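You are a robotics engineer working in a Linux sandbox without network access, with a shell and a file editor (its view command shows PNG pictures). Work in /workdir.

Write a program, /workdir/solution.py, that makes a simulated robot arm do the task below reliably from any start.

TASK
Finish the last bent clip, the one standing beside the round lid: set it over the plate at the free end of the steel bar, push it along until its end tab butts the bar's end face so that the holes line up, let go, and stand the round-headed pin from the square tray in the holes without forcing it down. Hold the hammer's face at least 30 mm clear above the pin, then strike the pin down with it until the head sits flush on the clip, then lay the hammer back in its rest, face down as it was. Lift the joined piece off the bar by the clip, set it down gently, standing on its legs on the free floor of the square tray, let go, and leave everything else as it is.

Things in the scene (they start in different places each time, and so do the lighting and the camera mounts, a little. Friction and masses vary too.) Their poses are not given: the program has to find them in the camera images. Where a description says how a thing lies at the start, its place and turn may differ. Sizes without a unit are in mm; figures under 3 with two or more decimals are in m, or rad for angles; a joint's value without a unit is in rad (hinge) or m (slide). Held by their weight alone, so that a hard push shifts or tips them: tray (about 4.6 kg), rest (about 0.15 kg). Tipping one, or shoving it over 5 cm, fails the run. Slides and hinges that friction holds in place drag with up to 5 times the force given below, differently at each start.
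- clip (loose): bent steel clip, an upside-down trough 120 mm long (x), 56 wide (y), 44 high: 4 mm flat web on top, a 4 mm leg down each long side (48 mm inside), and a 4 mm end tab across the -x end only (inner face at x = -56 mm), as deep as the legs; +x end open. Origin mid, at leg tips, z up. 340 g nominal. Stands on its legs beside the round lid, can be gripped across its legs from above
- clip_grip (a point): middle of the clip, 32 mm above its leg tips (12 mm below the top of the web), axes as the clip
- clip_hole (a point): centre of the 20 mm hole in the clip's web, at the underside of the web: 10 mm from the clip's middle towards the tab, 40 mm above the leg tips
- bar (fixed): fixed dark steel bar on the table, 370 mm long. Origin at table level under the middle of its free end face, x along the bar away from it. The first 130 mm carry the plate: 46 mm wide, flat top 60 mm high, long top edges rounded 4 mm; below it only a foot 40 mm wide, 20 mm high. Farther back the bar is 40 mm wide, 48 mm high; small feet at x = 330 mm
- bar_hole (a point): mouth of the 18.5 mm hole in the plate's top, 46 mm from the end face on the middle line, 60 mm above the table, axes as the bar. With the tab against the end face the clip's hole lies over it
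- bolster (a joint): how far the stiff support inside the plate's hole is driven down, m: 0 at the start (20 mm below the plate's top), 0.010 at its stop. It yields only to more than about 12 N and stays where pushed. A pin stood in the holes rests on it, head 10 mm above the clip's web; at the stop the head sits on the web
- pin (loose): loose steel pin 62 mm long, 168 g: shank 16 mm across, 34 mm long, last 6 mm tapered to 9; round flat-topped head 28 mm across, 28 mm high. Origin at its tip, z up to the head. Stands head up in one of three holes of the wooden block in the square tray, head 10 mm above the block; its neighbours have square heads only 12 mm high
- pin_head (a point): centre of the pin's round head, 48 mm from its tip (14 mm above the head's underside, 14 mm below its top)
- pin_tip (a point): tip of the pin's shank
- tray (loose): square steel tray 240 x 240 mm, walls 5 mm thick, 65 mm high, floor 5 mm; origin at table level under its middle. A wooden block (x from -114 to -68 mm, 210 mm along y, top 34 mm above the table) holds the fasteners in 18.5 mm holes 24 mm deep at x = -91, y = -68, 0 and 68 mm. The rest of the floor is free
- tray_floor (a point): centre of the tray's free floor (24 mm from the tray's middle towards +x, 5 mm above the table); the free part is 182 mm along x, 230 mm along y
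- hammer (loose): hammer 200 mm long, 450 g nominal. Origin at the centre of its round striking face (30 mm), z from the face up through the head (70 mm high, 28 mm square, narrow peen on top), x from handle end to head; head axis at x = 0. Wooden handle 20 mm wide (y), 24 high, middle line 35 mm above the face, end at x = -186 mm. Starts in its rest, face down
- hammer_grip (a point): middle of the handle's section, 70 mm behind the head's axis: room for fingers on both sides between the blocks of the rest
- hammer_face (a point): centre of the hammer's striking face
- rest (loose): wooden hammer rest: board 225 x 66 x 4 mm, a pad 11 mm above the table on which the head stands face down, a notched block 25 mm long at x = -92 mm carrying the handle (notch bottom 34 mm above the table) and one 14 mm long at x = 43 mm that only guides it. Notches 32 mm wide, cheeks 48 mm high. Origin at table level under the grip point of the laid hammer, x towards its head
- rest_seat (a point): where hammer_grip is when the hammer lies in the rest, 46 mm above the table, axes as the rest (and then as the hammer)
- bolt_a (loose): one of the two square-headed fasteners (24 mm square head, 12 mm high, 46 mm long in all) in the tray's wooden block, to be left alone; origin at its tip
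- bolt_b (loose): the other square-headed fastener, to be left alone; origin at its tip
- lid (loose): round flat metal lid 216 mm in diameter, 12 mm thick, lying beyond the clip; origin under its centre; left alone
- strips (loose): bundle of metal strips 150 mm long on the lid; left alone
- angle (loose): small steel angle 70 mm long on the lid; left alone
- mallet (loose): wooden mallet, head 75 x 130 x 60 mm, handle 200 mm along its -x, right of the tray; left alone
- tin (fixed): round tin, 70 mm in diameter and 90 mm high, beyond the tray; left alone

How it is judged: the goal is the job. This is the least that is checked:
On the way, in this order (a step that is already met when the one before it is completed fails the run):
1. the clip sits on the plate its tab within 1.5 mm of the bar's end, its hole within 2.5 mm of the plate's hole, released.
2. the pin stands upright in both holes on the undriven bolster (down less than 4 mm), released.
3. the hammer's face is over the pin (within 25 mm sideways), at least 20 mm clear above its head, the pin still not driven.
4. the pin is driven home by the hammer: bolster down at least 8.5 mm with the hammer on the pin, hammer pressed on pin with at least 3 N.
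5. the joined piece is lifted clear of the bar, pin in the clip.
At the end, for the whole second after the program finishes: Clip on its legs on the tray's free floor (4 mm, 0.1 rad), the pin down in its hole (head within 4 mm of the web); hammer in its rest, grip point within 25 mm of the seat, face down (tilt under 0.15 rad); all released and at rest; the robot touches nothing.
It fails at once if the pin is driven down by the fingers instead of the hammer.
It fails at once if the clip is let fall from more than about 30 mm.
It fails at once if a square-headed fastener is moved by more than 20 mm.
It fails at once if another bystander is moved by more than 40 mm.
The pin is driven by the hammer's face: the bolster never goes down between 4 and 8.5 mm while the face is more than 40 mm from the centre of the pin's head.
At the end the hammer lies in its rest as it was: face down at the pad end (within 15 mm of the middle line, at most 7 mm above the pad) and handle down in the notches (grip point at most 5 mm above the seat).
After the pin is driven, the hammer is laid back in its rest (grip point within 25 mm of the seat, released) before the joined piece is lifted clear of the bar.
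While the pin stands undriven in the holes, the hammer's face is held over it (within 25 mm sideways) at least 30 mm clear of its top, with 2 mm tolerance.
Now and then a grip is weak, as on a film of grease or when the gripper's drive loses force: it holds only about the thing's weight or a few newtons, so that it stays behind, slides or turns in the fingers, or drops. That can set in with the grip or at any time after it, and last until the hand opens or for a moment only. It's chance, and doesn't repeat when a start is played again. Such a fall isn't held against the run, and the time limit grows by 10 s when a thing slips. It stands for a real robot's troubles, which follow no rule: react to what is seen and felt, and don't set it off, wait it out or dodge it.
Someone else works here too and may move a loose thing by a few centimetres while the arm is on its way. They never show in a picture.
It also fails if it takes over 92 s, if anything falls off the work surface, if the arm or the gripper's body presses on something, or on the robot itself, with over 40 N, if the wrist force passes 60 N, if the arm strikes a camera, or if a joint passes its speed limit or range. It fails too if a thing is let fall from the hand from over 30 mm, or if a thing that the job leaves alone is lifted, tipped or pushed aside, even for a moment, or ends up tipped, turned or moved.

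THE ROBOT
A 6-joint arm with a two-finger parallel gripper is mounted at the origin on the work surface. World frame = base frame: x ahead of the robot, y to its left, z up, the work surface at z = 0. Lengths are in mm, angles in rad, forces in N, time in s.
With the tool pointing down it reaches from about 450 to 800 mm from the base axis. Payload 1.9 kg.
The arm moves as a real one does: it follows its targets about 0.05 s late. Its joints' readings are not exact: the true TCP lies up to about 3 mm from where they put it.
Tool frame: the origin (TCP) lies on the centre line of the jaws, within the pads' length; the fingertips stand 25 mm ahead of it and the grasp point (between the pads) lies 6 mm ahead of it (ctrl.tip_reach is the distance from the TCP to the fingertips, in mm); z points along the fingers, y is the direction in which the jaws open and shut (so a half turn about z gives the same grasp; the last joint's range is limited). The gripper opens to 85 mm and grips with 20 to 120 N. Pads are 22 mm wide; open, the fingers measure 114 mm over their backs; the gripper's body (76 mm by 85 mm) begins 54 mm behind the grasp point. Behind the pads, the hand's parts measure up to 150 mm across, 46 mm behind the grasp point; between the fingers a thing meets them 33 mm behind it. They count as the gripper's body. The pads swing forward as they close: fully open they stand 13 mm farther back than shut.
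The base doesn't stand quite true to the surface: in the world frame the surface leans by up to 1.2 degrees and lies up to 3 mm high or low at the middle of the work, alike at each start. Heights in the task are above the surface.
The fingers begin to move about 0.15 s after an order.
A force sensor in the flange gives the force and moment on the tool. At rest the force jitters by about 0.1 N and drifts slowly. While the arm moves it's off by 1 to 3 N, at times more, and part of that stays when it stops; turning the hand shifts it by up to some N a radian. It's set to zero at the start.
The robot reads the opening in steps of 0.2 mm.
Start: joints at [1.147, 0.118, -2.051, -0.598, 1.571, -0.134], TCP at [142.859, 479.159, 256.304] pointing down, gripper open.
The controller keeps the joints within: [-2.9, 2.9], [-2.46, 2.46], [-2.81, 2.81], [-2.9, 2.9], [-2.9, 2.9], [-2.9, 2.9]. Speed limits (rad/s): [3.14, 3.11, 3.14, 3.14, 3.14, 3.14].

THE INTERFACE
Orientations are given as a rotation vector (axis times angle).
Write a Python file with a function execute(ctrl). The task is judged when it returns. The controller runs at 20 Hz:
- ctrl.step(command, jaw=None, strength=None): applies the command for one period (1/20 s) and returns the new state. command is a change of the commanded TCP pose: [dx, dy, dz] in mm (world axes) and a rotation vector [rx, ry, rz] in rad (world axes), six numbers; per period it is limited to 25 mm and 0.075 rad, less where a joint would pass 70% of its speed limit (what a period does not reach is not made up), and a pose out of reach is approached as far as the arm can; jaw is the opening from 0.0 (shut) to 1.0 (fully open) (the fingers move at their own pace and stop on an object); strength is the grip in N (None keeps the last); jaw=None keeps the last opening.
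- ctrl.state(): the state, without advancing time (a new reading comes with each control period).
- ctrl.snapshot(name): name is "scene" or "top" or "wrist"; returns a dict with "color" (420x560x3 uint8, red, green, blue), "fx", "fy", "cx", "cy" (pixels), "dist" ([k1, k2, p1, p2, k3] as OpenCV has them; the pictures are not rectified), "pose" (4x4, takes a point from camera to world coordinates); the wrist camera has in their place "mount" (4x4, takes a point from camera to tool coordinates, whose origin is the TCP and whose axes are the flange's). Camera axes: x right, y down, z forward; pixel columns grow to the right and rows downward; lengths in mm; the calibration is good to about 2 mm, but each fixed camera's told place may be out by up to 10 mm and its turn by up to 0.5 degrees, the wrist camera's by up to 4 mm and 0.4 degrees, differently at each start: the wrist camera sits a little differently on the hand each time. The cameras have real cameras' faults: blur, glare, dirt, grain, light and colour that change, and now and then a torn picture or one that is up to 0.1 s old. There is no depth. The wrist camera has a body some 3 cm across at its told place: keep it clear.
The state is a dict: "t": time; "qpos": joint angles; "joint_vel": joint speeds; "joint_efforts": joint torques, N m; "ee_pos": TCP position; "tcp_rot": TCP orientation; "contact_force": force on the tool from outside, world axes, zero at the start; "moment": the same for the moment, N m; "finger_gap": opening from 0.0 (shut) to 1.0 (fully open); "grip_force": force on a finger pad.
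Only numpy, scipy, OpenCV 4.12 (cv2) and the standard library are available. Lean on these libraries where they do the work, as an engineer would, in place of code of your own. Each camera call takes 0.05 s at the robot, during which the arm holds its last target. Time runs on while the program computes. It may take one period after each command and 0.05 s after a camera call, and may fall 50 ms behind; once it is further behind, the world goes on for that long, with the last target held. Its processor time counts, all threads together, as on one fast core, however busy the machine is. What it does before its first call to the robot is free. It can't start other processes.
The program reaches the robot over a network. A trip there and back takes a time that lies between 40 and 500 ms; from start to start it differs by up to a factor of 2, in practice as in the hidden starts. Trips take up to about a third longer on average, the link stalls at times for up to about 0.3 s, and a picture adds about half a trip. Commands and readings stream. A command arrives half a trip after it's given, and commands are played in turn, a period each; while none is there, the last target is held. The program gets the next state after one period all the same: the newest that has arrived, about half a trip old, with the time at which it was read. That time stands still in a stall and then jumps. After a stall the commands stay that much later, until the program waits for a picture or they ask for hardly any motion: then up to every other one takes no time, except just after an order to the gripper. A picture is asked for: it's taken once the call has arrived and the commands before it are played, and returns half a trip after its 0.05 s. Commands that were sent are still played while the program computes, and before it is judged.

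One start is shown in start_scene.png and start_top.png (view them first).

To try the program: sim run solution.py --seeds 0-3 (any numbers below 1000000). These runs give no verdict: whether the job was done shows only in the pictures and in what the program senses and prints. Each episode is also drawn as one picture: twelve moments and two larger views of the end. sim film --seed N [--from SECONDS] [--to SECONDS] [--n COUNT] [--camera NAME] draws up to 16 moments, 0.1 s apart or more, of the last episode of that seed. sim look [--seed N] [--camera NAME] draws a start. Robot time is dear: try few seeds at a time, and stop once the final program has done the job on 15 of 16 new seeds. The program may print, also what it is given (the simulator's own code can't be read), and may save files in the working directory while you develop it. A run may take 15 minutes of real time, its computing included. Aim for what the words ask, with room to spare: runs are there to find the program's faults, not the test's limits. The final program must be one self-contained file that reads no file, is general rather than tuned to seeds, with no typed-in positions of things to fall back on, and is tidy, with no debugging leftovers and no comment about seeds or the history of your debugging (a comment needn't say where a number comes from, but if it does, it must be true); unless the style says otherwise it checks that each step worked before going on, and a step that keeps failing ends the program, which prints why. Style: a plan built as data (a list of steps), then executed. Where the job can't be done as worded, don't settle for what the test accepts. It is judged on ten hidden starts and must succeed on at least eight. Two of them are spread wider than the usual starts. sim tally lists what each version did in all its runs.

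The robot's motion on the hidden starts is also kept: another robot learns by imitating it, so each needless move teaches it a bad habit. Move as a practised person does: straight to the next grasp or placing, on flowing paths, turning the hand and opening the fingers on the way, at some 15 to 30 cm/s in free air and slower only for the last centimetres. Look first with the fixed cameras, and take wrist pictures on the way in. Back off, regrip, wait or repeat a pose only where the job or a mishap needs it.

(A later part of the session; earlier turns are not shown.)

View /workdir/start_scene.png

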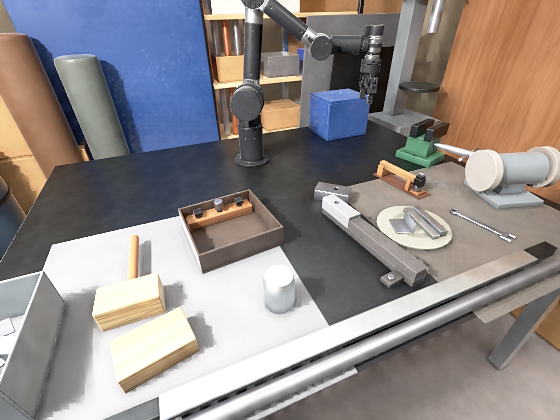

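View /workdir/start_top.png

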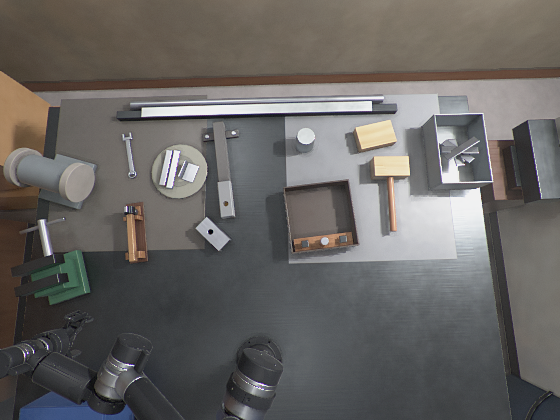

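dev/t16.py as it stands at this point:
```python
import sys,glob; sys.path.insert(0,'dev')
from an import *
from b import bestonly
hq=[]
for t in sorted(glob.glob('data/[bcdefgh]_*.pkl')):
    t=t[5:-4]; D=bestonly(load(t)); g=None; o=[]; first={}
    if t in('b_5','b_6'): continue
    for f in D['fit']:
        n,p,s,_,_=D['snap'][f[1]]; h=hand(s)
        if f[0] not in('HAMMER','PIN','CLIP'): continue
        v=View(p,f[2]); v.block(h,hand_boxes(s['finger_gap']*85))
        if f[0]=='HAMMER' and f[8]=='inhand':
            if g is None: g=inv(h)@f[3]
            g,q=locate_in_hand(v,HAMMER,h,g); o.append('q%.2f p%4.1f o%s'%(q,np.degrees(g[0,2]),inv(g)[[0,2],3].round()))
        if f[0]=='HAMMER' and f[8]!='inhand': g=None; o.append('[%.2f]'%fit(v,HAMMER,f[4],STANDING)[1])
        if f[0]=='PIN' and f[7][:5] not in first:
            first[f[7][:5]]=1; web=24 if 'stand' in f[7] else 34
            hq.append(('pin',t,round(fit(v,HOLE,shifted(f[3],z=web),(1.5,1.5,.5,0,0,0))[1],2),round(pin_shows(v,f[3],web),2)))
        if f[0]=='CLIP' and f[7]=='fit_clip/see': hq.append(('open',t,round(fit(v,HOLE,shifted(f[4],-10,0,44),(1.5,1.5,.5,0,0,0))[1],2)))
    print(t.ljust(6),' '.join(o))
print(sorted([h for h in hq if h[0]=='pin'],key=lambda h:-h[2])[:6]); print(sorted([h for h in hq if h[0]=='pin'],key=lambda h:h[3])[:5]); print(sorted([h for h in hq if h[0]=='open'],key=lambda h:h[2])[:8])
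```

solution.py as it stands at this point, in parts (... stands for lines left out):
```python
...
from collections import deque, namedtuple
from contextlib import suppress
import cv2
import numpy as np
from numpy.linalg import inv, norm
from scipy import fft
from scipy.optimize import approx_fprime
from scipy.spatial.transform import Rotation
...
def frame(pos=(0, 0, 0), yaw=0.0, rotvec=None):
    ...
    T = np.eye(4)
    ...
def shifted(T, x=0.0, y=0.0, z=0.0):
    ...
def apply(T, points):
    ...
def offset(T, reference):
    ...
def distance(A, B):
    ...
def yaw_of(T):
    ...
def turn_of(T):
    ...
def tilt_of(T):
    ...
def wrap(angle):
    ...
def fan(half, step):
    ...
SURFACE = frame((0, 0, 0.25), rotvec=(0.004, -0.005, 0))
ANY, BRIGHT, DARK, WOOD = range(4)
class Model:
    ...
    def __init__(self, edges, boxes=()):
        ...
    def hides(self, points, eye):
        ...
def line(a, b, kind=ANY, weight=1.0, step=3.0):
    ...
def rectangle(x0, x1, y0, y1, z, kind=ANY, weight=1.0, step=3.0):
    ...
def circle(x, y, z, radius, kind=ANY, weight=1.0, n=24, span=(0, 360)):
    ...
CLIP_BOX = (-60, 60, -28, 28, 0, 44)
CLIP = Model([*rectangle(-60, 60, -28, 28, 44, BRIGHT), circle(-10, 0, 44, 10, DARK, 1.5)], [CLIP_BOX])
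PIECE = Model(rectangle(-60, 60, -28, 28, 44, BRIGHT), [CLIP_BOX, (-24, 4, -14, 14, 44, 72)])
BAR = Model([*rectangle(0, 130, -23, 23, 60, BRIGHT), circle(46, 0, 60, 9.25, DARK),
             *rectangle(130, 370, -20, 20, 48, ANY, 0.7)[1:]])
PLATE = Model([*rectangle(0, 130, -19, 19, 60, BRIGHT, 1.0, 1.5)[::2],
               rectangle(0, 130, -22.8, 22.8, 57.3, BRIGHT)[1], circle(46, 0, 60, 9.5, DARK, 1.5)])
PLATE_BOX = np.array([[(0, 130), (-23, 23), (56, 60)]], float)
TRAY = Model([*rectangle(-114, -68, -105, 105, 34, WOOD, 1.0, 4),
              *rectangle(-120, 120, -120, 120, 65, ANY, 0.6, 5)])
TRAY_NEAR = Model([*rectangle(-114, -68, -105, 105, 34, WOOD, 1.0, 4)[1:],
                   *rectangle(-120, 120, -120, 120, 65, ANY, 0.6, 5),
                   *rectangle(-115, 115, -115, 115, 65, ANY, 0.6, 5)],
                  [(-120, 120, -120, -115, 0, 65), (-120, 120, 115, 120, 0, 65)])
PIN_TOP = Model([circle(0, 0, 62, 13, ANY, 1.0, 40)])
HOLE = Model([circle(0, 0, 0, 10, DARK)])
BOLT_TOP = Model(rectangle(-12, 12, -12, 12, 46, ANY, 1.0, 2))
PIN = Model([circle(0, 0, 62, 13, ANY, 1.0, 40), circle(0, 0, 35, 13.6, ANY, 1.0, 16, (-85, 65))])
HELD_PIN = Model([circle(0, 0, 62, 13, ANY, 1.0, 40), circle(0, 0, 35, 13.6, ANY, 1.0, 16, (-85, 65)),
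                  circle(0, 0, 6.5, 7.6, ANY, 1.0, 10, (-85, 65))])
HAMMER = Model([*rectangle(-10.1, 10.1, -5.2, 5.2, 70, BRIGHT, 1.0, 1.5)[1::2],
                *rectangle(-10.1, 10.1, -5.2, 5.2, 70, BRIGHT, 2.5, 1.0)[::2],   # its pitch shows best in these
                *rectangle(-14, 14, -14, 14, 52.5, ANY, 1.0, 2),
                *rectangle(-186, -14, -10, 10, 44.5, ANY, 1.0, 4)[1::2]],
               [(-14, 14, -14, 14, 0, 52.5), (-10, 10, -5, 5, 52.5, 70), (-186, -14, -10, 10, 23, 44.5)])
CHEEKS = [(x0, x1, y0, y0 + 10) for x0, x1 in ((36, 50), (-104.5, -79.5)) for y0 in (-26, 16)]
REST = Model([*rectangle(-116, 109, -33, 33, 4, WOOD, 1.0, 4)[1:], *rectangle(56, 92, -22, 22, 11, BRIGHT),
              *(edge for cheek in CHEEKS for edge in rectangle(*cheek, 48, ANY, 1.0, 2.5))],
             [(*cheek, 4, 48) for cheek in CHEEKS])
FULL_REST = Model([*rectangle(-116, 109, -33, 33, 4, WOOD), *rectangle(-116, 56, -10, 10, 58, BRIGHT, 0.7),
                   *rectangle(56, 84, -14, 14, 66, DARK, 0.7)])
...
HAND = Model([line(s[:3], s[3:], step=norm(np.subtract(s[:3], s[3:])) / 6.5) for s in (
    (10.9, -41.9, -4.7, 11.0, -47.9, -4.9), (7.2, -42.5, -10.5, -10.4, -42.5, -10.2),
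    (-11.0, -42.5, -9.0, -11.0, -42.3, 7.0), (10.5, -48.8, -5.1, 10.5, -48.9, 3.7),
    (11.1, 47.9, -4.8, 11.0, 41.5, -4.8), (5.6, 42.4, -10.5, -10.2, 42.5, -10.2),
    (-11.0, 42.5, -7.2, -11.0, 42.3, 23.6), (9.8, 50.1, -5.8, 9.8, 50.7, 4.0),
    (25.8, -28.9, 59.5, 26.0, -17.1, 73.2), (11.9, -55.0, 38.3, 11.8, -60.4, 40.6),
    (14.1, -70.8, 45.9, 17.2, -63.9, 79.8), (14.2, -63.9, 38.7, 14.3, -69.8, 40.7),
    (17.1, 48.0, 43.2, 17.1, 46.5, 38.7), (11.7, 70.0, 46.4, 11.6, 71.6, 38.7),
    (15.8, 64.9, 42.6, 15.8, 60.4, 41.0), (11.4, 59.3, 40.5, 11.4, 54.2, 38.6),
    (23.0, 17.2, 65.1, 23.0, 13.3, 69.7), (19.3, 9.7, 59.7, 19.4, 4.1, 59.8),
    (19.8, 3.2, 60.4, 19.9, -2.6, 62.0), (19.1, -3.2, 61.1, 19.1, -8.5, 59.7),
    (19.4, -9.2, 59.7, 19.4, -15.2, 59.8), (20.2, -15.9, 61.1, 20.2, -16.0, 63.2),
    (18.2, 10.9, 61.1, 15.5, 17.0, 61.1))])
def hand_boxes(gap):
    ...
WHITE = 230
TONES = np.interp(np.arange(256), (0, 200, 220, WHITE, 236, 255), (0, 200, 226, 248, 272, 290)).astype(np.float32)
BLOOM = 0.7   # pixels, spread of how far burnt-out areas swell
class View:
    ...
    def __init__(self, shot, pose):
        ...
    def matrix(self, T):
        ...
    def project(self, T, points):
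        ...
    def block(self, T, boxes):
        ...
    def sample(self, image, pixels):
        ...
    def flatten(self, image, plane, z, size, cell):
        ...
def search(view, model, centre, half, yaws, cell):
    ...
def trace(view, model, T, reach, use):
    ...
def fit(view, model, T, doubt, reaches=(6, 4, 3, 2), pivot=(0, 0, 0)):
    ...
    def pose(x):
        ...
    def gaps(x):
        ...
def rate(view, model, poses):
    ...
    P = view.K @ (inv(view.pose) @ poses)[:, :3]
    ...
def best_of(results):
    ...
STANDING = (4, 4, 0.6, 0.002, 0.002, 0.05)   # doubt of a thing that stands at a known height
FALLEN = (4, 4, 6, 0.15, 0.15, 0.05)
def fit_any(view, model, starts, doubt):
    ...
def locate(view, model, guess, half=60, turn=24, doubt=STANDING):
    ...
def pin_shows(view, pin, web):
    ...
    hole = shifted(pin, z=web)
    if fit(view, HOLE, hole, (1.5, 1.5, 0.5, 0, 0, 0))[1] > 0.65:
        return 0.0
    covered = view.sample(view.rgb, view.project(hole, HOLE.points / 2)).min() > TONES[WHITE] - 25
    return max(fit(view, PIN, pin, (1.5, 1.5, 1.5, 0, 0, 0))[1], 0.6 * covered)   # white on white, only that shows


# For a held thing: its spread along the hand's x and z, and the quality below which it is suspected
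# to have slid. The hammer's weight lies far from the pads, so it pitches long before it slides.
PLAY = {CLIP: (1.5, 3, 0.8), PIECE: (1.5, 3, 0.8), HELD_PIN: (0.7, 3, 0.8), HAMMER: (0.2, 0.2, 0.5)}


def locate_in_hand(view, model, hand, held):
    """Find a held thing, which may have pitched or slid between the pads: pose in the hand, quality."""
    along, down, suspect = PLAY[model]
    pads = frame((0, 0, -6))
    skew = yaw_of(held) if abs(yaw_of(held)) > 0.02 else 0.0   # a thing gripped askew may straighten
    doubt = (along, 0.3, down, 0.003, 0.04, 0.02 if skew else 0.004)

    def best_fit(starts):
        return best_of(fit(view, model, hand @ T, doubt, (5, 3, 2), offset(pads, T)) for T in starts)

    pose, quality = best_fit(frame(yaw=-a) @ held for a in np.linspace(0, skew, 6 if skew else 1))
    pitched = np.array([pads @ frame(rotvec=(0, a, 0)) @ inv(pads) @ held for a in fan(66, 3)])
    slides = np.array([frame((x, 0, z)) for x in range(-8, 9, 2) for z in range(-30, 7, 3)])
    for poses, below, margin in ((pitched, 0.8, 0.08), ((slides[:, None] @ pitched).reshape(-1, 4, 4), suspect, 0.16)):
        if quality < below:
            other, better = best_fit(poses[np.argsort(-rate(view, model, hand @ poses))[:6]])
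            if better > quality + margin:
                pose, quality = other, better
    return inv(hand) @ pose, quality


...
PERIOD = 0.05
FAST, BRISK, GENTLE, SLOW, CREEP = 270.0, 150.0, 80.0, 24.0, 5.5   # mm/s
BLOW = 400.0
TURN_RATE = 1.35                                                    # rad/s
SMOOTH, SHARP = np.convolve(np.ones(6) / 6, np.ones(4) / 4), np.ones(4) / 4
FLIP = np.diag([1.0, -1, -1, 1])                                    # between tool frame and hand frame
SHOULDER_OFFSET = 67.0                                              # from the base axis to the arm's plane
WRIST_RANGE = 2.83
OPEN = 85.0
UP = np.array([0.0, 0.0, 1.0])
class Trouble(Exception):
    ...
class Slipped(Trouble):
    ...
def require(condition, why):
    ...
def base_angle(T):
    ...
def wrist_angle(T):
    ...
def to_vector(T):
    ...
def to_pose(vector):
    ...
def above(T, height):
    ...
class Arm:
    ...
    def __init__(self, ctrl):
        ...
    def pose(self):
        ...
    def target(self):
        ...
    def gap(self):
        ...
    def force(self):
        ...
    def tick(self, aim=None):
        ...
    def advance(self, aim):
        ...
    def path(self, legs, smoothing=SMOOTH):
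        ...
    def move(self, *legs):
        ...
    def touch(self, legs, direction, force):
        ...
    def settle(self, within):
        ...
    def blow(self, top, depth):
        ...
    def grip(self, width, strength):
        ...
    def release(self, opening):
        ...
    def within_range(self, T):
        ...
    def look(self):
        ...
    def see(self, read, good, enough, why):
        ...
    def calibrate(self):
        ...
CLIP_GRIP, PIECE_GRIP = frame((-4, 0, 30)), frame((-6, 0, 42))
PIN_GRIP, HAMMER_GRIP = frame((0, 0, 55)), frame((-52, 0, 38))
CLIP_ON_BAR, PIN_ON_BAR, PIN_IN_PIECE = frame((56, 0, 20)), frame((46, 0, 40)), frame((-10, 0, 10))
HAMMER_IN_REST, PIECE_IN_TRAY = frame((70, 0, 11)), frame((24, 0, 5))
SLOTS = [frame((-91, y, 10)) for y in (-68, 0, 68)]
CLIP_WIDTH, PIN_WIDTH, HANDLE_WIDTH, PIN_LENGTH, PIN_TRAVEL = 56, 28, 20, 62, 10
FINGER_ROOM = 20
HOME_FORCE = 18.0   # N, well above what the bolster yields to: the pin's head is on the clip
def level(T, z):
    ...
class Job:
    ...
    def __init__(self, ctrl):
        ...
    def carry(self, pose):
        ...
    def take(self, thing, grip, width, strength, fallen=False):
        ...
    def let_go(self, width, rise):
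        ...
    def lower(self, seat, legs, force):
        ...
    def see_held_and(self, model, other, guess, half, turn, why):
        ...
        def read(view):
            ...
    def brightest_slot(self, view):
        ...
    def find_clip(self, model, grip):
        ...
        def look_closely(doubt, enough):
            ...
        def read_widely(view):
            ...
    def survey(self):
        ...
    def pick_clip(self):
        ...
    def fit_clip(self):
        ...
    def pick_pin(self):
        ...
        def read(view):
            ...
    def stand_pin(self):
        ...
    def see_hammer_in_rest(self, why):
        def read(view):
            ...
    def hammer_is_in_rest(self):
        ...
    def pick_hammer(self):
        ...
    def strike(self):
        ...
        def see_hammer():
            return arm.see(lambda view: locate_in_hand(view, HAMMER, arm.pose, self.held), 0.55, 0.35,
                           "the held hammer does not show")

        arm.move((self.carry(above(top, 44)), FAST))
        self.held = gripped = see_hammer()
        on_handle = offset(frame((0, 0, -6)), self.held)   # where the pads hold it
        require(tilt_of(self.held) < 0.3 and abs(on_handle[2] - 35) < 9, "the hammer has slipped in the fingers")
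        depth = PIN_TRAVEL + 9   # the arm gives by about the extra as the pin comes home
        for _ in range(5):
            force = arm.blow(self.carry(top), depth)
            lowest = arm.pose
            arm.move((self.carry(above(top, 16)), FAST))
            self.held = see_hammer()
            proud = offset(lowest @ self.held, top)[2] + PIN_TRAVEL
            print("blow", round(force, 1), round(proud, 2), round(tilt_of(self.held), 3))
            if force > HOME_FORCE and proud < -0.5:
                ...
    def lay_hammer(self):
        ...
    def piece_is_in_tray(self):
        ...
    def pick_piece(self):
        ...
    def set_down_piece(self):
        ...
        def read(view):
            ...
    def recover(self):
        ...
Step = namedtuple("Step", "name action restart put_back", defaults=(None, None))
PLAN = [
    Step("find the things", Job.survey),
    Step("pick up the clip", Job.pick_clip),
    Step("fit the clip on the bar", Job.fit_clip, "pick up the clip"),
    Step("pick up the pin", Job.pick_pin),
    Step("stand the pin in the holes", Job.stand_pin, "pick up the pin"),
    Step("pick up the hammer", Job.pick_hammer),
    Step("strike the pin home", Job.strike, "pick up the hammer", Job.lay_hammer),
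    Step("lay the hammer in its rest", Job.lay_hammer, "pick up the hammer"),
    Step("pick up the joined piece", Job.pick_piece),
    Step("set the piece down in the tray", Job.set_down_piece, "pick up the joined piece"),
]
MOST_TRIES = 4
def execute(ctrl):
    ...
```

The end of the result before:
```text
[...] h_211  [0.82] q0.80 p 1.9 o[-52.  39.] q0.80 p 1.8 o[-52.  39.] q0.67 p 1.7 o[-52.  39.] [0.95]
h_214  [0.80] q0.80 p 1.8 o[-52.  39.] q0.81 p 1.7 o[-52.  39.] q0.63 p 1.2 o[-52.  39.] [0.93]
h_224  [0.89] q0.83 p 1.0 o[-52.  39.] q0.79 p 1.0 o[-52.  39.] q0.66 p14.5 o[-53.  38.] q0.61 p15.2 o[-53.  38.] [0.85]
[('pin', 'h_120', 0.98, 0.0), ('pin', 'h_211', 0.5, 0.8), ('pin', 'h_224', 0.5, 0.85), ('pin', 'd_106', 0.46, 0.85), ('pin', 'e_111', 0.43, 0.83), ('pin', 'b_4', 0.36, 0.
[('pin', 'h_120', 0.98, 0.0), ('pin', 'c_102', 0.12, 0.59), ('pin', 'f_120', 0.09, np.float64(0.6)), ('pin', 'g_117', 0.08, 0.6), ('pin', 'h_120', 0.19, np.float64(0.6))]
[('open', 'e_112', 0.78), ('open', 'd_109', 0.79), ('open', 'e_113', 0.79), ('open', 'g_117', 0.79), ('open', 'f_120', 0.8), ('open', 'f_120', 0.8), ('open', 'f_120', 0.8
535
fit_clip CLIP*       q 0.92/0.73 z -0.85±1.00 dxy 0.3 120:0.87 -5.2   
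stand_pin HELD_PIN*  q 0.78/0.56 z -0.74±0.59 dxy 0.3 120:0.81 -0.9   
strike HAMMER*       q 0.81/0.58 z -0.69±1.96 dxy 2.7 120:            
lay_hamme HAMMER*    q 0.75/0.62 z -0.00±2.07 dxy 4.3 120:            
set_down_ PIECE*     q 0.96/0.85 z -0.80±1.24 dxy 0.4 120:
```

```bash
cd /workdir && python3 - <<'EOF'
s=open('solution.py').read()
def rep(a,b):
    global s
    assert s.count(a)==1,(s.count(a),a)
    s=s.replace(a,b)
rep("        if quality < below:\n","        if quality < below or tilt_of(inv(hand @ held) @ pose) > 0.07:\n")
rep('''# For a held thing: its spread along the hand's x and z, and the quality below which it is suspected
# to have slid. The hammer's weight lies far from the pads, so it pitches long before it slides.''',
'''# For a held thing: its spread along the hand's x and z, and the quality below which it is suspected to
# have slid though it has not pitched. The hammer's weight lies far from the pads, so it pitches first.''')
rep('''            print("blow", round(force, 1), round(proud, 2), round(tilt_of(self.held), 3))\n''','')
open('solution.py','w').write(s)
EOF
python3 dev/t16.py | cut -c1-170 | grep -e h_224 -e c_102 -e h_120; awk 'length>120{print FILENAME": "FNR": "length}' solution.py; python3 -m pyflakes solution.py 2>&1 | head; sed -n '385,$p' solution.py
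```

```text
c_102  [0.86] q0.58 p 5.2 o[-52.  39.] q0.74 p 5.0 o[-52.  39.] [0.93] [0.93] q0.53 p 1.1 o[-52.  39.] q0.59 p 1.1 o[-52.  39.] q0.66 p 1.0 o[-52.  39.] [0.75]
h_120  [0.81] q0.84 p12.4 o[-53.  39.] q0.81 p12.6 o[-53.  39.] q0.81 p12.5 o[-52.  39.] [0.96]
h_224  [0.89] q0.83 p 1.0 o[-52.  39.] q0.79 p 1.0 o[-52.  39.] q0.86 p 6.3 o[-53.  45.] q0.96 p11.2 o[-53.  45.] [0.85]
[('pin', 'h_120', 0.98, 0.0), ('pin', 'h_211', 0.5, 0.8), ('pin', 'h_224', 0.5, 0.85), ('pin', 'd_106', 0.46, 0.85), ('pin', 'e_111', 0.43, 0.83), ('pin', 'b_4', 0.36, 0.
[('pin', 'h_120', 0.98, 0.0), ('pin', 'c_102', 0.12, 0.59), ('pin', 'f_120', 0.09, np.float64(0.6)), ('pin', 'g_117', 0.08, 0.6), ('pin', 'h_120', 0.19, np.float64(0.6))]
solution.py: 293: 122
solution.py: 882: 122
                pose, quality = other, better
    return inv(hand) @ pose, quality


# ---------------------------------------------------------------- the arm

PERIOD = 0.05
FAST, BRISK, GENTLE, SLOW, CREEP = 270.0, 150.0, 80.0, 24.0, 5.5   # mm/s
BLOW = 400.0
TURN_RATE = 1.35                                                    # rad/s
SMOOTH, SHARP = np.convolve(np.ones(6) / 6, np.ones(4) / 4), np.ones(4) / 4
FLIP = np.diag([1.0, -1, -1, 1])                                    # between tool frame and hand frame
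SHOULDER_OFFSET = 67.0                                              # from the base axis to the arm's plane
WRIST_RANGE = 2.83
OPEN = 85.0
UP = np.array([0.0, 0.0, 1.0])


class Trouble(Exception):
    """A step did not work."""


class Slipped(Trouble):
    """The held thing has left the fingers."""


def require(condition, why):
    if not condition:
        raise Trouble(why)


def base_angle(T):
    """Angle of the first joint for a hand pose that points down."""
    x, y = T[:2, 3]
    return np.arctan2(y, x) - np.arcsin(SHOULDER_OFFSET / np.hypot(x, y))


def wrist_angle(T):
    """Angle of the last joint for a hand pose that points down."""
    return wrap(base_angle(T) - yaw_of(T))


def to_vector(T):
    """Hand pose as position, yaw and lean, with the yaw counted as the last joint has to turn."""
    yaw = base_angle(T) - wrist_angle(T)
    return np.r_[T[:3, 3], yaw, turn_of(T @ frame(yaw=-yaw))[:2]]


def to_pose(vector):
    return frame(vector[:3], rotvec=(*vector[4:], 0)) @ frame(yaw=vector[3])


def above(T, height):
    return frame((0, 0, height)) @ T


class Arm:
    """Smooth paths, light touches, the fingers and the wrist camera. Poses are in the surface frame."""

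    def __init__(self, ctrl):
        self.ctrl = ctrl
        self.state = ctrl.state()
        self.aim = to_vector(self.pose)
        self.jaw, self.strength = OPEN, 40.0
        self.held_width = None
        self.way_out = []   # legs that the next path has to begin with
        self.mount = None

    @property
    def pose(self):
        return inv(SURFACE) @ frame(self.state["ee_pos"], rotvec=self.state["tcp_rot"]) @ FLIP

    @property
    def target(self):
        return to_pose(self.aim)

    @property
    def gap(self):
        return self.state["finger_gap"] * OPEN

    @property
    def force(self):
        return np.array(self.state["contact_force"])

    def tick(self, aim=None):
        aim = self.aim if aim is None else np.array(aim)
        old, new = SURFACE @ self.target, SURFACE @ to_pose(aim)
        command = np.r_[new[:3, 3] - old[:3, 3], turn_of(new @ inv(old))]
        self.state = self.ctrl.step(command, jaw=self.jaw / OPEN, strength=self.strength)
        self.aim = aim

    def advance(self, aim):
        """One period along a path; brakes if the fingers have lost what they held."""
        change = aim - self.aim
        self.tick(aim)
        if self.held_width and self.gap < self.held_width - 5:
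            self.held_width = None
            for share in (0.75, 0.5, 0.25):
                self.tick(self.aim + share * change)
            raise Slipped("it slipped out of the fingers")

    def path(self, legs, smoothing=SMOOTH):
        """Targets, one a period, along the legs (pose, speed), with the corners rounded."""
        legs, self.way_out = [*self.way_out, *legs], []
        times, points = [0.0], [self.aim]
        for pose, speed in legs:
            point = to_vector(pose)
            change = point - points[-1]
            times.append(times[-1] + max(norm(change[:3]) / speed, norm(change[3:]) / TURN_RATE, 1e-3))
            points.append(point)
        n = len(smoothing) - 1
        clock = np.arange(1 - n, np.ceil(times[-1] / PERIOD) + n + 1) * PERIOD
        return np.array([np.convolve(np.interp(clock, times, p), smoothing, "valid") for p in np.array(points).T]).T

    def move(self, *legs):
        for aim in self.path(legs):
            self.advance(aim)

    def touch(self, legs, direction, force):
        """Follow the legs until something resists along `direction`, and stop there. Was it felt?"""
        free = self.force
        stamps = deque(maxlen=3)
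        path = self.path(legs)
        for aim in (*path, path[-1], path[-1]):
            speed = norm(aim[:3] - self.aim[:3]) / PERIOD
            self.advance(aim)
            stamps.append(self.state["t"])
            for _ in range(20):   # do not feel blindly while the link stalls
                if len(stamps) < 3 or self.state["t"] > stamps[0] or speed > 1.5 * SLOW:
                    break
                self.tick()
            if (free - self.force) @ direction > force + speed / 12:
                lead = (aim[:3] - self.pose[:3, 3]) @ direction
                self.tick(aim - np.r_[(lead - 0.1) * direction, 0, 0, 0])
                return True
        return False

    def settle(self, within):
        """Wait until the readings show the hand at rest within this distance of its target."""
        for _ in range(20):
            before = self.state
            self.advance(self.aim)
            still = norm(self.state["ee_pos"] - before["ee_pos"]) < 9 * (self.state["t"] - before["t"])
            if still and norm(self.pose[:3, 3] - self.aim[:3]) < within:
                return

    def blow(self, top, depth):
        """Swing down past the pose and follow through to `depth` below it. Returns the largest force felt."""
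        free, most = self.force[2], 0.0
        path = self.path([(above(top, -4), BLOW), (above(top, -depth), 2 * SLOW)], SHARP)
        for aim in (*path, *[path[-1]] * 3):
            self.advance(aim)
            most = max(most, self.force[2] - free)
        self.settle(12)
        return max(most, self.force[2] - free)

    def grip(self, width, strength):
        start, self.jaw, self.strength = self.gap, width + 2, strength
        for _ in range(3):   # slow the pads before they meet the thing
            self.tick()
        self.jaw = width - 12
        gaps = deque(maxlen=3)
        for _ in range(40):
            before = self.state["t"]
            self.tick()
            if self.state["t"] > before:
                gaps.append(self.gap)
            if len(gaps) == 3 and self.gap < start - 2 and np.ptp(gaps) < 0.6:
                break
        require(self.gap > width - 5, "the fingers closed on nothing")
        self.held_width = width

    def release(self, opening):
        start, self.held_width, self.jaw = self.gap, None, opening
        for _ in range(30):
            if self.gap > min(start + 3, opening - 1):
                break
            self.tick()

    def within_range(self, T):
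        """The pose, turned as little as is needed for the last joint to reach it."""
        now, wanted = wrist_angle(self.target), wrist_angle(T)
        if min(abs(now), abs(wanted)) > 2.75 and abs(now + wrap(wanted - now)) < WRIST_RANGE + 0.4:
            wanted = now + wrap(wanted - now)
        return T @ frame(yaw=wanted - np.clip(wanted, -WRIST_RANGE, WRIST_RANGE))

    def look(self):
        """A wrist picture, with the hand masked, taken once the arm stands still."""
        self.settle(4)
        shot = self.ctrl.snapshot("wrist")
        self.state = self.ctrl.state()
        view = View(shot, self.pose @ self.mount)
        view.block(self.pose, hand_boxes(self.gap))
        return view

    def see(self, read, good, enough, why):
        """What read(view) finds, less the quality that ends its answer; poor pictures are taken again."""
        answers = []
        for attempt in range(5):
            if attempt == 3:
                if best_of(answers)[-1] >= enough:
                    break
                here = self.target   # dirt or glare may hide it from here
                self.move((shifted(here, -15, 12, 20), BRISK))
                self.way_out = [(here, BRISK)]
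            answers.append(read(self.look()))
            if answers[-1][-1] >= good:
                break
        *found, quality = best_of(answers)
        require(quality >= enough, why)
        return found[0] if len(found) == 1 else found

    def calibrate(self):
        """Correct the wrist camera's told place by the outline of the open hand."""
        shot = self.ctrl.snapshot("wrist")
        told = FLIP @ np.array(shot["mount"])
        view = View(shot, told)
        hand, quality = best_of(fit(view, HAND, frame((x, y, 0)), (2, 2, 2, 0.003, 0.003, 0.003), (8, 5, 3, 2),
                                    told[:3, 3]) for x in (-2, 2) for y in (-2, 2))
        require(quality > 0.45, "the wrist camera does not show the hand")
        self.mount = inv(hand) @ told


# ---------------------------------------------------------------- the job

# Where the hand takes each thing, and where the things belong.
CLIP_GRIP, PIECE_GRIP = frame((-4, 0, 30)), frame((-6, 0, 42))
PIN_GRIP, HAMMER_GRIP = frame((0, 0, 55)), frame((-52, 0, 38))
CLIP_ON_BAR, PIN_ON_BAR, PIN_IN_PIECE = frame((56, 0, 20)), frame((46, 0, 40)), frame((-10, 0, 10))
HAMMER_IN_REST, PIECE_IN_TRAY = frame((70, 0, 11)), frame((24, 0, 5))
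SLOTS = [frame((-91, y, 10)) for y in (-68, 0, 68)]
CLIP_WIDTH, PIN_WIDTH, HANDLE_WIDTH, PIN_LENGTH, PIN_TRAVEL = 56, 28, 20, 62, 10
FINGER_ROOM = 20
HOME_FORCE = 18.0   # N, well above what the bolster yields to: the pin's head is on the clip


def level(T, z):
    """The pose set upright at height z."""
    return frame((T[0, 3], T[1, 3], z), yaw_of(T))


class Job:
    """What is known about the things, and the steps of the plan."""

    def __init__(self, ctrl):
        self.ctrl, self.arm = ctrl, Arm(ctrl)
        self.clip = self.bar = self.tray = self.rest = self.pin = self.hammer = None
        self.held = None      # pose of the held thing in the hand
        self.lost = None      # where a held thing was when it was missed
        self.driven = False

    # ---- shared moves

    def carry(self, pose):
        """Hand pose that brings the held thing to this pose."""
        return pose @ inv(self.held)

    def take(self, thing, grip, width, strength, fallen=False):
        """Come down on a thing and grip it. One that has fallen may lie close to others: feel the way down."""
        arm = self.arm
        legs = ((65, GENTLE), (0, 0.8 * SLOW)) if fallen else ((44, BRISK), (0, 1.3 * GENTLE))
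        blocked = arm.touch([(shifted(grip, z=z), speed) for z, speed in legs], -UP, 6 if fallen else 14)
        require(not blocked, "the fingers met something on the way down")
        arm.grip(width, strength)
        x, _, z = offset(thing, arm.pose)
        skew = yaw_of(inv(grip) @ thing)
        self.held = frame(yaw=skew) @ frame((x, 0, z))

    def let_go(self, width, rise):
        self.arm.release(min(max(width, self.arm.gap) + FINGER_ROOM, OPEN))
        self.held = None
        self.arm.move((shifted(self.arm.target, z=rise), BRISK))

    def lower(self, seat, legs, force):
        """Lower the held thing onto its seat by way of (height, speed) legs. How far above it did it stop?"""
        hand = self.carry(seat)
        self.arm.touch([(above(hand, z), speed) for z, speed in (*legs, (-6, CREEP))], -UP, force)
        return self.arm.pose[2, 3] - hand[2, 3]

    def see_held_and(self, model, other, guess, half, turn, why):
        """One picture for the held thing's place in the hand and for the thing it goes to."""
        arm = self.arm

        def read(view):
            held, quality = locate_in_hand(view, model, arm.pose, self.held)
            view.block(arm.pose @ held, model.boxes)
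            pose, other_quality = locate(view, other, level(guess, 0), half, turn)
            return held, pose, min(quality, other_quality)

        self.held, pose = arm.see(read, 0.6, 0.4, why)
        return pose

    def brightest_slot(self, view):
        spot = np.r_[circle(0, 0, PIN_LENGTH, 4)[0], circle(0, 0, PIN_LENGTH, 9)[0]]
        return max((self.tray @ slot for slot in SLOTS),
                   key=lambda T: view.sample(view.rgb, view.project(T, spot))[:, 2].mean())

    def find_clip(self, model, grip):
        """Go above the clip, with or without its pin, and see exactly where it stands. Had it fallen?"""
        arm = self.arm
        guess, self.lost = self.clip if self.lost is None else self.lost, None

        def look_closely(doubt, enough):
            askew = abs(wrist_angle(self.clip)) > WRIST_RANGE
            arm.jaw = OPEN if askew else CLIP_WIDTH + FINGER_ROOM
            arm.move((arm.within_range(shifted(self.clip @ grip, z=75)), FAST))
            self.clip = arm.see(lambda view: locate(view, model, self.clip, doubt=doubt), 0.75, enough,
                                "the clip does not show clearly enough to grip it")

        def read_widely(view):
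            on_bar = locate(view, model, self.bar @ CLIP_ON_BAR, 50, 8, FALLEN)
            view.block(self.bar, PLATE_BOX)
            turn = 180 if model is CLIP else 88   # the piece's outline does not tell its ends apart
            return best_of([on_bar, *(locate(view, model, level(guess, z), 130, turn, FALLEN) for z in (0, 20))])

        if distance(guess, self.clip) < 50:
            with suppress(Trouble):
                look_closely(STANDING, 0.62)
                return False
        arm.move((frame((*guess[:2, 3], 200), base_angle(guess)), FAST))
        self.clip = arm.see(read_widely, 0.85, 0.75, "the clip is nowhere to be seen standing on its legs")
        look_closely(FALLEN, 0.72)
        return True

    # ---- the steps

    def survey(self):
        self.arm.calibrate()
        shot = self.ctrl.snapshot("top")
        view = View(shot, inv(SURFACE) @ shot["pose"])
        within_reach = frame((530, 0, 0)), (280, 640)
        found = []
        for name, model, yaws in (("bar", BAR, fan(45, 3)), ("tray", TRAY, fan(48, 4)),
                                  ("hammer", FULL_REST, fan(60, 4)), ("clip", CLIP, fan(176, 8))):
            rough, score = search(view, model, *within_reach, yaws, 5)[0]
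            require(score > 0.35, f"the {name} does not show in the top picture")
            found.append(fit(view, model, rough, (5, 5, 0, 0, 0, 0.05), (3, 2))[0])
            if model is BAR:
                view.block(found[0], PLATE_BOX)
        self.bar, self.tray, self.rest, self.clip = found
        self.pin = self.brightest_slot(view)

    def pick_clip(self):
        arm = self.arm
        fallen = self.find_clip(CLIP, CLIP_GRIP)
        self.take(self.clip, arm.within_range(self.clip @ CLIP_GRIP), CLIP_WIDTH, 40, fallen)
        arm.way_out = [(shifted(arm.target, z=70), BRISK)]

    def fit_clip(self):
        arm = self.arm
        arm.move((self.carry(shifted(self.bar, 49, 64, 80)), FAST))
        self.bar = self.see_held_and(CLIP, PLATE, self.bar, 30, 4, "the held clip or the plate does not show")
        seat = self.bar @ CLIP_ON_BAR
        short = shifted(seat, x=-7)
        left = self.lower(short, [(58, BRISK), (45, GENTLE), (35, 1.3 * SLOW), (4, GENTLE)], 6)
        if 2 < left < 12:   # it may have pitched in the fingers and landed on one end
            left = self.lower(short, [], 10)
        if left > 4:
            arm.way_out = [(above(arm.target, 60 - left), GENTLE)]
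            raise Trouble("the clip does not go down over the plate")
        start = above(arm.target, 0.5)
        along = seat[:3, 0]
        arm.touch([(frame(along * x) @ start, speed) for x, speed in ((0, SLOW), (4.5, SLOW), (10.5, CREEP))], along, 7)
        self.clip = seat
        self.let_go(CLIP_WIDTH, 65)
        self.clip = arm.see(lambda view: locate(view, CLIP, seat, 30, 8, (3, 2, 2, 0.01, 0.01, 0.02)), 0.75, 0.55,
                            "the clip does not show on the bar")
        x, y, z = offset(self.clip, seat)
        require(-1.2 < x < 3 and abs(y) < 3 and abs(z) < 4 and tilt_of(self.clip) < 0.04,
                "the clip's tab is not against the bar's end")

    def pick_pin(self):
        arm = self.arm
        lost, self.lost = self.lost, None
        if lost is not None and distance(lost, self.bar @ PIN_ON_BAR) < 10:
            return   # it may have dropped into the holes: the next step looks there
        arm.jaw = PIN_WIDTH + FINGER_ROOM
        arm.move((shifted(self.pin @ PIN_GRIP, x=-12, z=68), FAST))

        def read(view):
            self.tray, quality = locate(view, TRAY_NEAR, self.tray, 60, 16)
            for slot in sorted((self.tray @ slot for slot in SLOTS), key=lambda T: distance(T, self.pin)):
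                pin, _ = fit_any(view, PIN_TOP, [slot], (4, 4, 0.3, 0, 0, 0))
                pin, roundness = fit(view, PIN_TOP, pin, (4, 4, 0.3, 0, 0, 0), (3, 2))
                if roundness > fit_any(view, BOLT_TOP, [slot], (4, 4, 0.3, 0, 0, 0.1))[1] + 0.05:
                    return pin, min(quality + 0.1, roundness)
            return None, 0.0

        self.pin = arm.see(read, 0.7, 0.55, "the pin does not show in its block")
        self.take(self.pin, self.pin @ PIN_GRIP, PIN_WIDTH, 40)
        arm.way_out = [(shifted(arm.target, z=22), 0.8 * GENTLE), (shifted(arm.target, z=78), BRISK)]

    def stand_pin(self):
        arm = self.arm
        seat = self.bar @ PIN_ON_BAR
        seat[:2, 3] = (seat[:2, 3] + (self.clip @ PIN_IN_PIECE)[:2, 3]) / 2
        if self.held is not None:
            arm.move((self.carry(above(seat, 48)), FAST))
            held, quality = locate_in_hand(arm.look(), HELD_PIN, arm.pose, self.held)
            if quality > 0.4:
                self.held = held
            left = self.lower(seat, [(31, GENTLE), (3, SLOW)], 3)
            if left > 14:
                arm.way_out = [(above(arm.target, 48 - left), GENTLE)]
                raise Trouble("the pin does not go into the holes")
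            self.let_go(PIN_WIDTH, 60)
        else:
            arm.jaw = PIN_WIDTH + FINGER_ROOM
            arm.move((shifted(seat @ PIN_GRIP, z=60), BRISK))
        arm.see(lambda view: (seat, pin_shows(view, seat, 24)), 0.5, 0.3, "the pin does not stand in the holes")

    def see_hammer_in_rest(self, why):
        def read(view):
            rest, _ = locate(view, REST, level(self.rest, 0))
            hammer, quality = locate(view, HAMMER, rest @ HAMMER_IN_REST, 20, 4)
            view.block(hammer, HAMMER.boxes)
            rest, rest_quality = fit(view, REST, rest, STANDING)
            return hammer, rest, min(quality, rest_quality)

        self.hammer, self.rest = self.arm.see(read, 0.6, 0.45, why)

    def hammer_is_in_rest(self):
        return (abs(offset(self.hammer, self.rest @ HAMMER_IN_REST)) < (12, 9, 4.5)).all()

    def pick_hammer(self):
        arm = self.arm
        self.lost = None
        arm.jaw = HANDLE_WIDTH + FINGER_ROOM + 6
        arm.move((shifted(self.rest @ HAMMER_IN_REST @ HAMMER_GRIP, x=-15, z=82), FAST))
        self.see_hammer_in_rest("the hammer does not show in its rest")
        if self.driven and self.hammer_is_in_rest():
            return
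        ahead = max(offset(self.hammer, self.rest @ HAMMER_IN_REST)[0], 0)   # keep off the guide block
        self.take(self.hammer, shifted(self.hammer @ HAMMER_GRIP, x=-ahead), HANDLE_WIDTH, 120)
        arm.way_out = [(shifted(arm.target, z=25), GENTLE), (shifted(arm.target, z=75), BRISK)]

    def strike(self):
        if self.driven:
            return
        arm = self.arm
        top = above(self.bar @ PIN_ON_BAR, PIN_LENGTH)
        top = frame(top[:3, 3], base_angle(top) - 0.75)   # handle towards the rest, hand well within reach

        def see_hammer():
            return arm.see(lambda view: locate_in_hand(view, HAMMER, arm.pose, self.held), 0.55, 0.35,
                           "the held hammer does not show")

        arm.move((self.carry(above(top, 44)), FAST))
        self.held = gripped = see_hammer()
        on_handle = offset(frame((0, 0, -6)), self.held)   # where the pads hold it
        require(tilt_of(self.held) < 0.3 and abs(on_handle[2] - 35) < 9, "the hammer has slipped in the fingers")
        depth = PIN_TRAVEL + 9   # the arm gives by about the extra as the pin comes home
        for _ in range(5):
            force = arm.blow(self.carry(top), depth)
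            lowest = arm.pose
            arm.move((self.carry(above(top, 16)), FAST))
            self.held = see_hammer()
            proud = offset(lowest @ self.held, top)[2] + PIN_TRAVEL
            if force > HOME_FORCE and proud < -0.5:
                self.driven = True
                return
            gave_way = offset(self.held, gripped)[2]
            require(gave_way < (12 if force > HOME_FORCE else 4), "the hammer gives way in the fingers")
            depth += 1 if force > 2 * HOME_FORCE else 2.5
        raise Trouble("the pin does not go down")

    def lay_hammer(self):
        if self.held is None:
            return
        arm = self.arm
        arm.way_out = arm.way_out or [(above(arm.target, 15), BRISK)]
        arm.move((self.carry(shifted(self.rest @ HAMMER_IN_REST, y=-45, z=70)), FAST))
        self.rest = self.see_held_and(HAMMER, REST, self.rest, 60, 24, "the held hammer or its rest does not show")
        seat = self.rest @ HAMMER_IN_REST
        left = self.lower(seat, [(50, BRISK), (5, GENTLE)], 6)
        if left > 10:
            arm.way_out = [(above(arm.target, 70 - left), GENTLE)]
            raise Trouble("the hammer does not go into its rest")
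        self.let_go(HANDLE_WIDTH + 6, 80)
        self.see_hammer_in_rest("the hammer does not show in its rest")
        require(self.hammer_is_in_rest(), "the hammer does not lie properly in its rest")

    def piece_is_in_tray(self):
        corners = apply(inv(level(self.tray, 0)) @ self.clip, [(x, y, 0) for x in (-60, 60) for y in (-28, 28)])
        return (abs(corners - PIECE_IN_TRAY[:3, 3]) < (96, 120, 7)).all() and tilt_of(self.clip) < 0.07

    def pick_piece(self):
        arm = self.arm
        fallen = self.find_clip(PIECE, PIECE_GRIP)
        if not self.piece_is_in_tray():
            self.take(self.clip, arm.within_range(self.clip @ PIECE_GRIP), CLIP_WIDTH, 40, fallen)
            arm.way_out = [(above(arm.target, 32), GENTLE), (above(arm.target, 92 - self.clip[2, 3]), 1.4 * GENTLE)]

    def set_down_piece(self):
        arm = self.arm
        if self.held is not None:
            arm.move((self.carry(above(self.tray @ PIECE_IN_TRAY, 84)), FAST))
            self.tray = self.see_held_and(PIECE, TRAY_NEAR, self.tray, 60, 16, "the held piece or the tray does not show")
            seat = self.tray @ PIECE_IN_TRAY
            left = self.lower(seat, [(62, BRISK), (25, BRISK), (5, GENTLE)], 6)
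            if left > 20:
                arm.way_out = [(above(arm.target, 84 - left), GENTLE)]
                raise Trouble("the piece does not reach the tray's floor")
            self.clip = seat
            self.let_go(CLIP_WIDTH, 70)

        def read(view):
            piece, quality = locate(view, PIECE, self.clip, 30, 8, (3, 3, 1.5, 0.01, 0.01, 0.03))
            return piece, min(quality, pin_shows(view, piece @ PIN_IN_PIECE, 34) + 0.2)

        self.clip = arm.see(read, 0.7, 0.5, "the piece does not show in the tray with its pin")
        require(self.piece_is_in_tray(), "the piece does not stand on the tray's floor")

    # ---- after a mishap

    def recover(self):
        """With the hand empty: note where a thing was missed, and have the next path lift the hand clear."""
        arm = self.arm
        if self.held is not None:
            self.lost, self.held = arm.pose @ self.held, None
        arm.way_out = [(above(arm.target, 105 - arm.aim[2]), BRISK)] if arm.aim[2] < 100 else []


# If a step fails with the hand empty, the plan goes on from `restart`. If the hand still holds its
# thing, the step is tried again, unless `put_back` says how to lay the thing down for a fresh grip.
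Step = namedtuple("Step", "name action restart put_back", defaults=(None, None))

PLAN = [
    Step("find the things", Job.survey),
    Step("pick up the clip", Job.pick_clip),
    Step("fit the clip on the bar", Job.fit_clip, "pick up the clip"),
    Step("pick up the pin", Job.pick_pin),
    Step("stand the pin in the holes", Job.stand_pin, "pick up the pin"),
    Step("pick up the hammer", Job.pick_hammer),
    Step("strike the pin home", Job.strike, "pick up the hammer", Job.lay_hammer),
    Step("lay the hammer in its rest", Job.lay_hammer, "pick up the hammer"),
    Step("pick up the joined piece", Job.pick_piece),
    Step("set the piece down in the tray", Job.set_down_piece, "pick up the joined piece"),
]
MOST_TRIES = 4


def execute(ctrl):
    job = Job(ctrl)
    names = [step.name for step in PLAN]
    failures = dict.fromkeys(names, 0)
    queue = deque(PLAN)
    while queue:
        step = queue.popleft()
        try:
            step.action(job)
        except Trouble as trouble:
            failures[step.name] += 1
            print(f"{job.arm.state['t']:.1f} s, {step.name}: {trouble}")
            if failures[step.name] >= MOST_TRIES:
                print(f"Giving up: could not {step.name} in {MOST_TRIES} tries.")
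                return
            again = PLAN[names.index(step.restart or step.name):]
            if job.arm.held_width is None:
                job.recover()
                queue = deque(again)
            elif step.put_back:
                queue = deque([step._replace(action=step.put_back, put_back=None), *again])
            else:
                queue.appendleft(step)
    print(f"Done after {job.arm.state['t']:.1f} s.")
```

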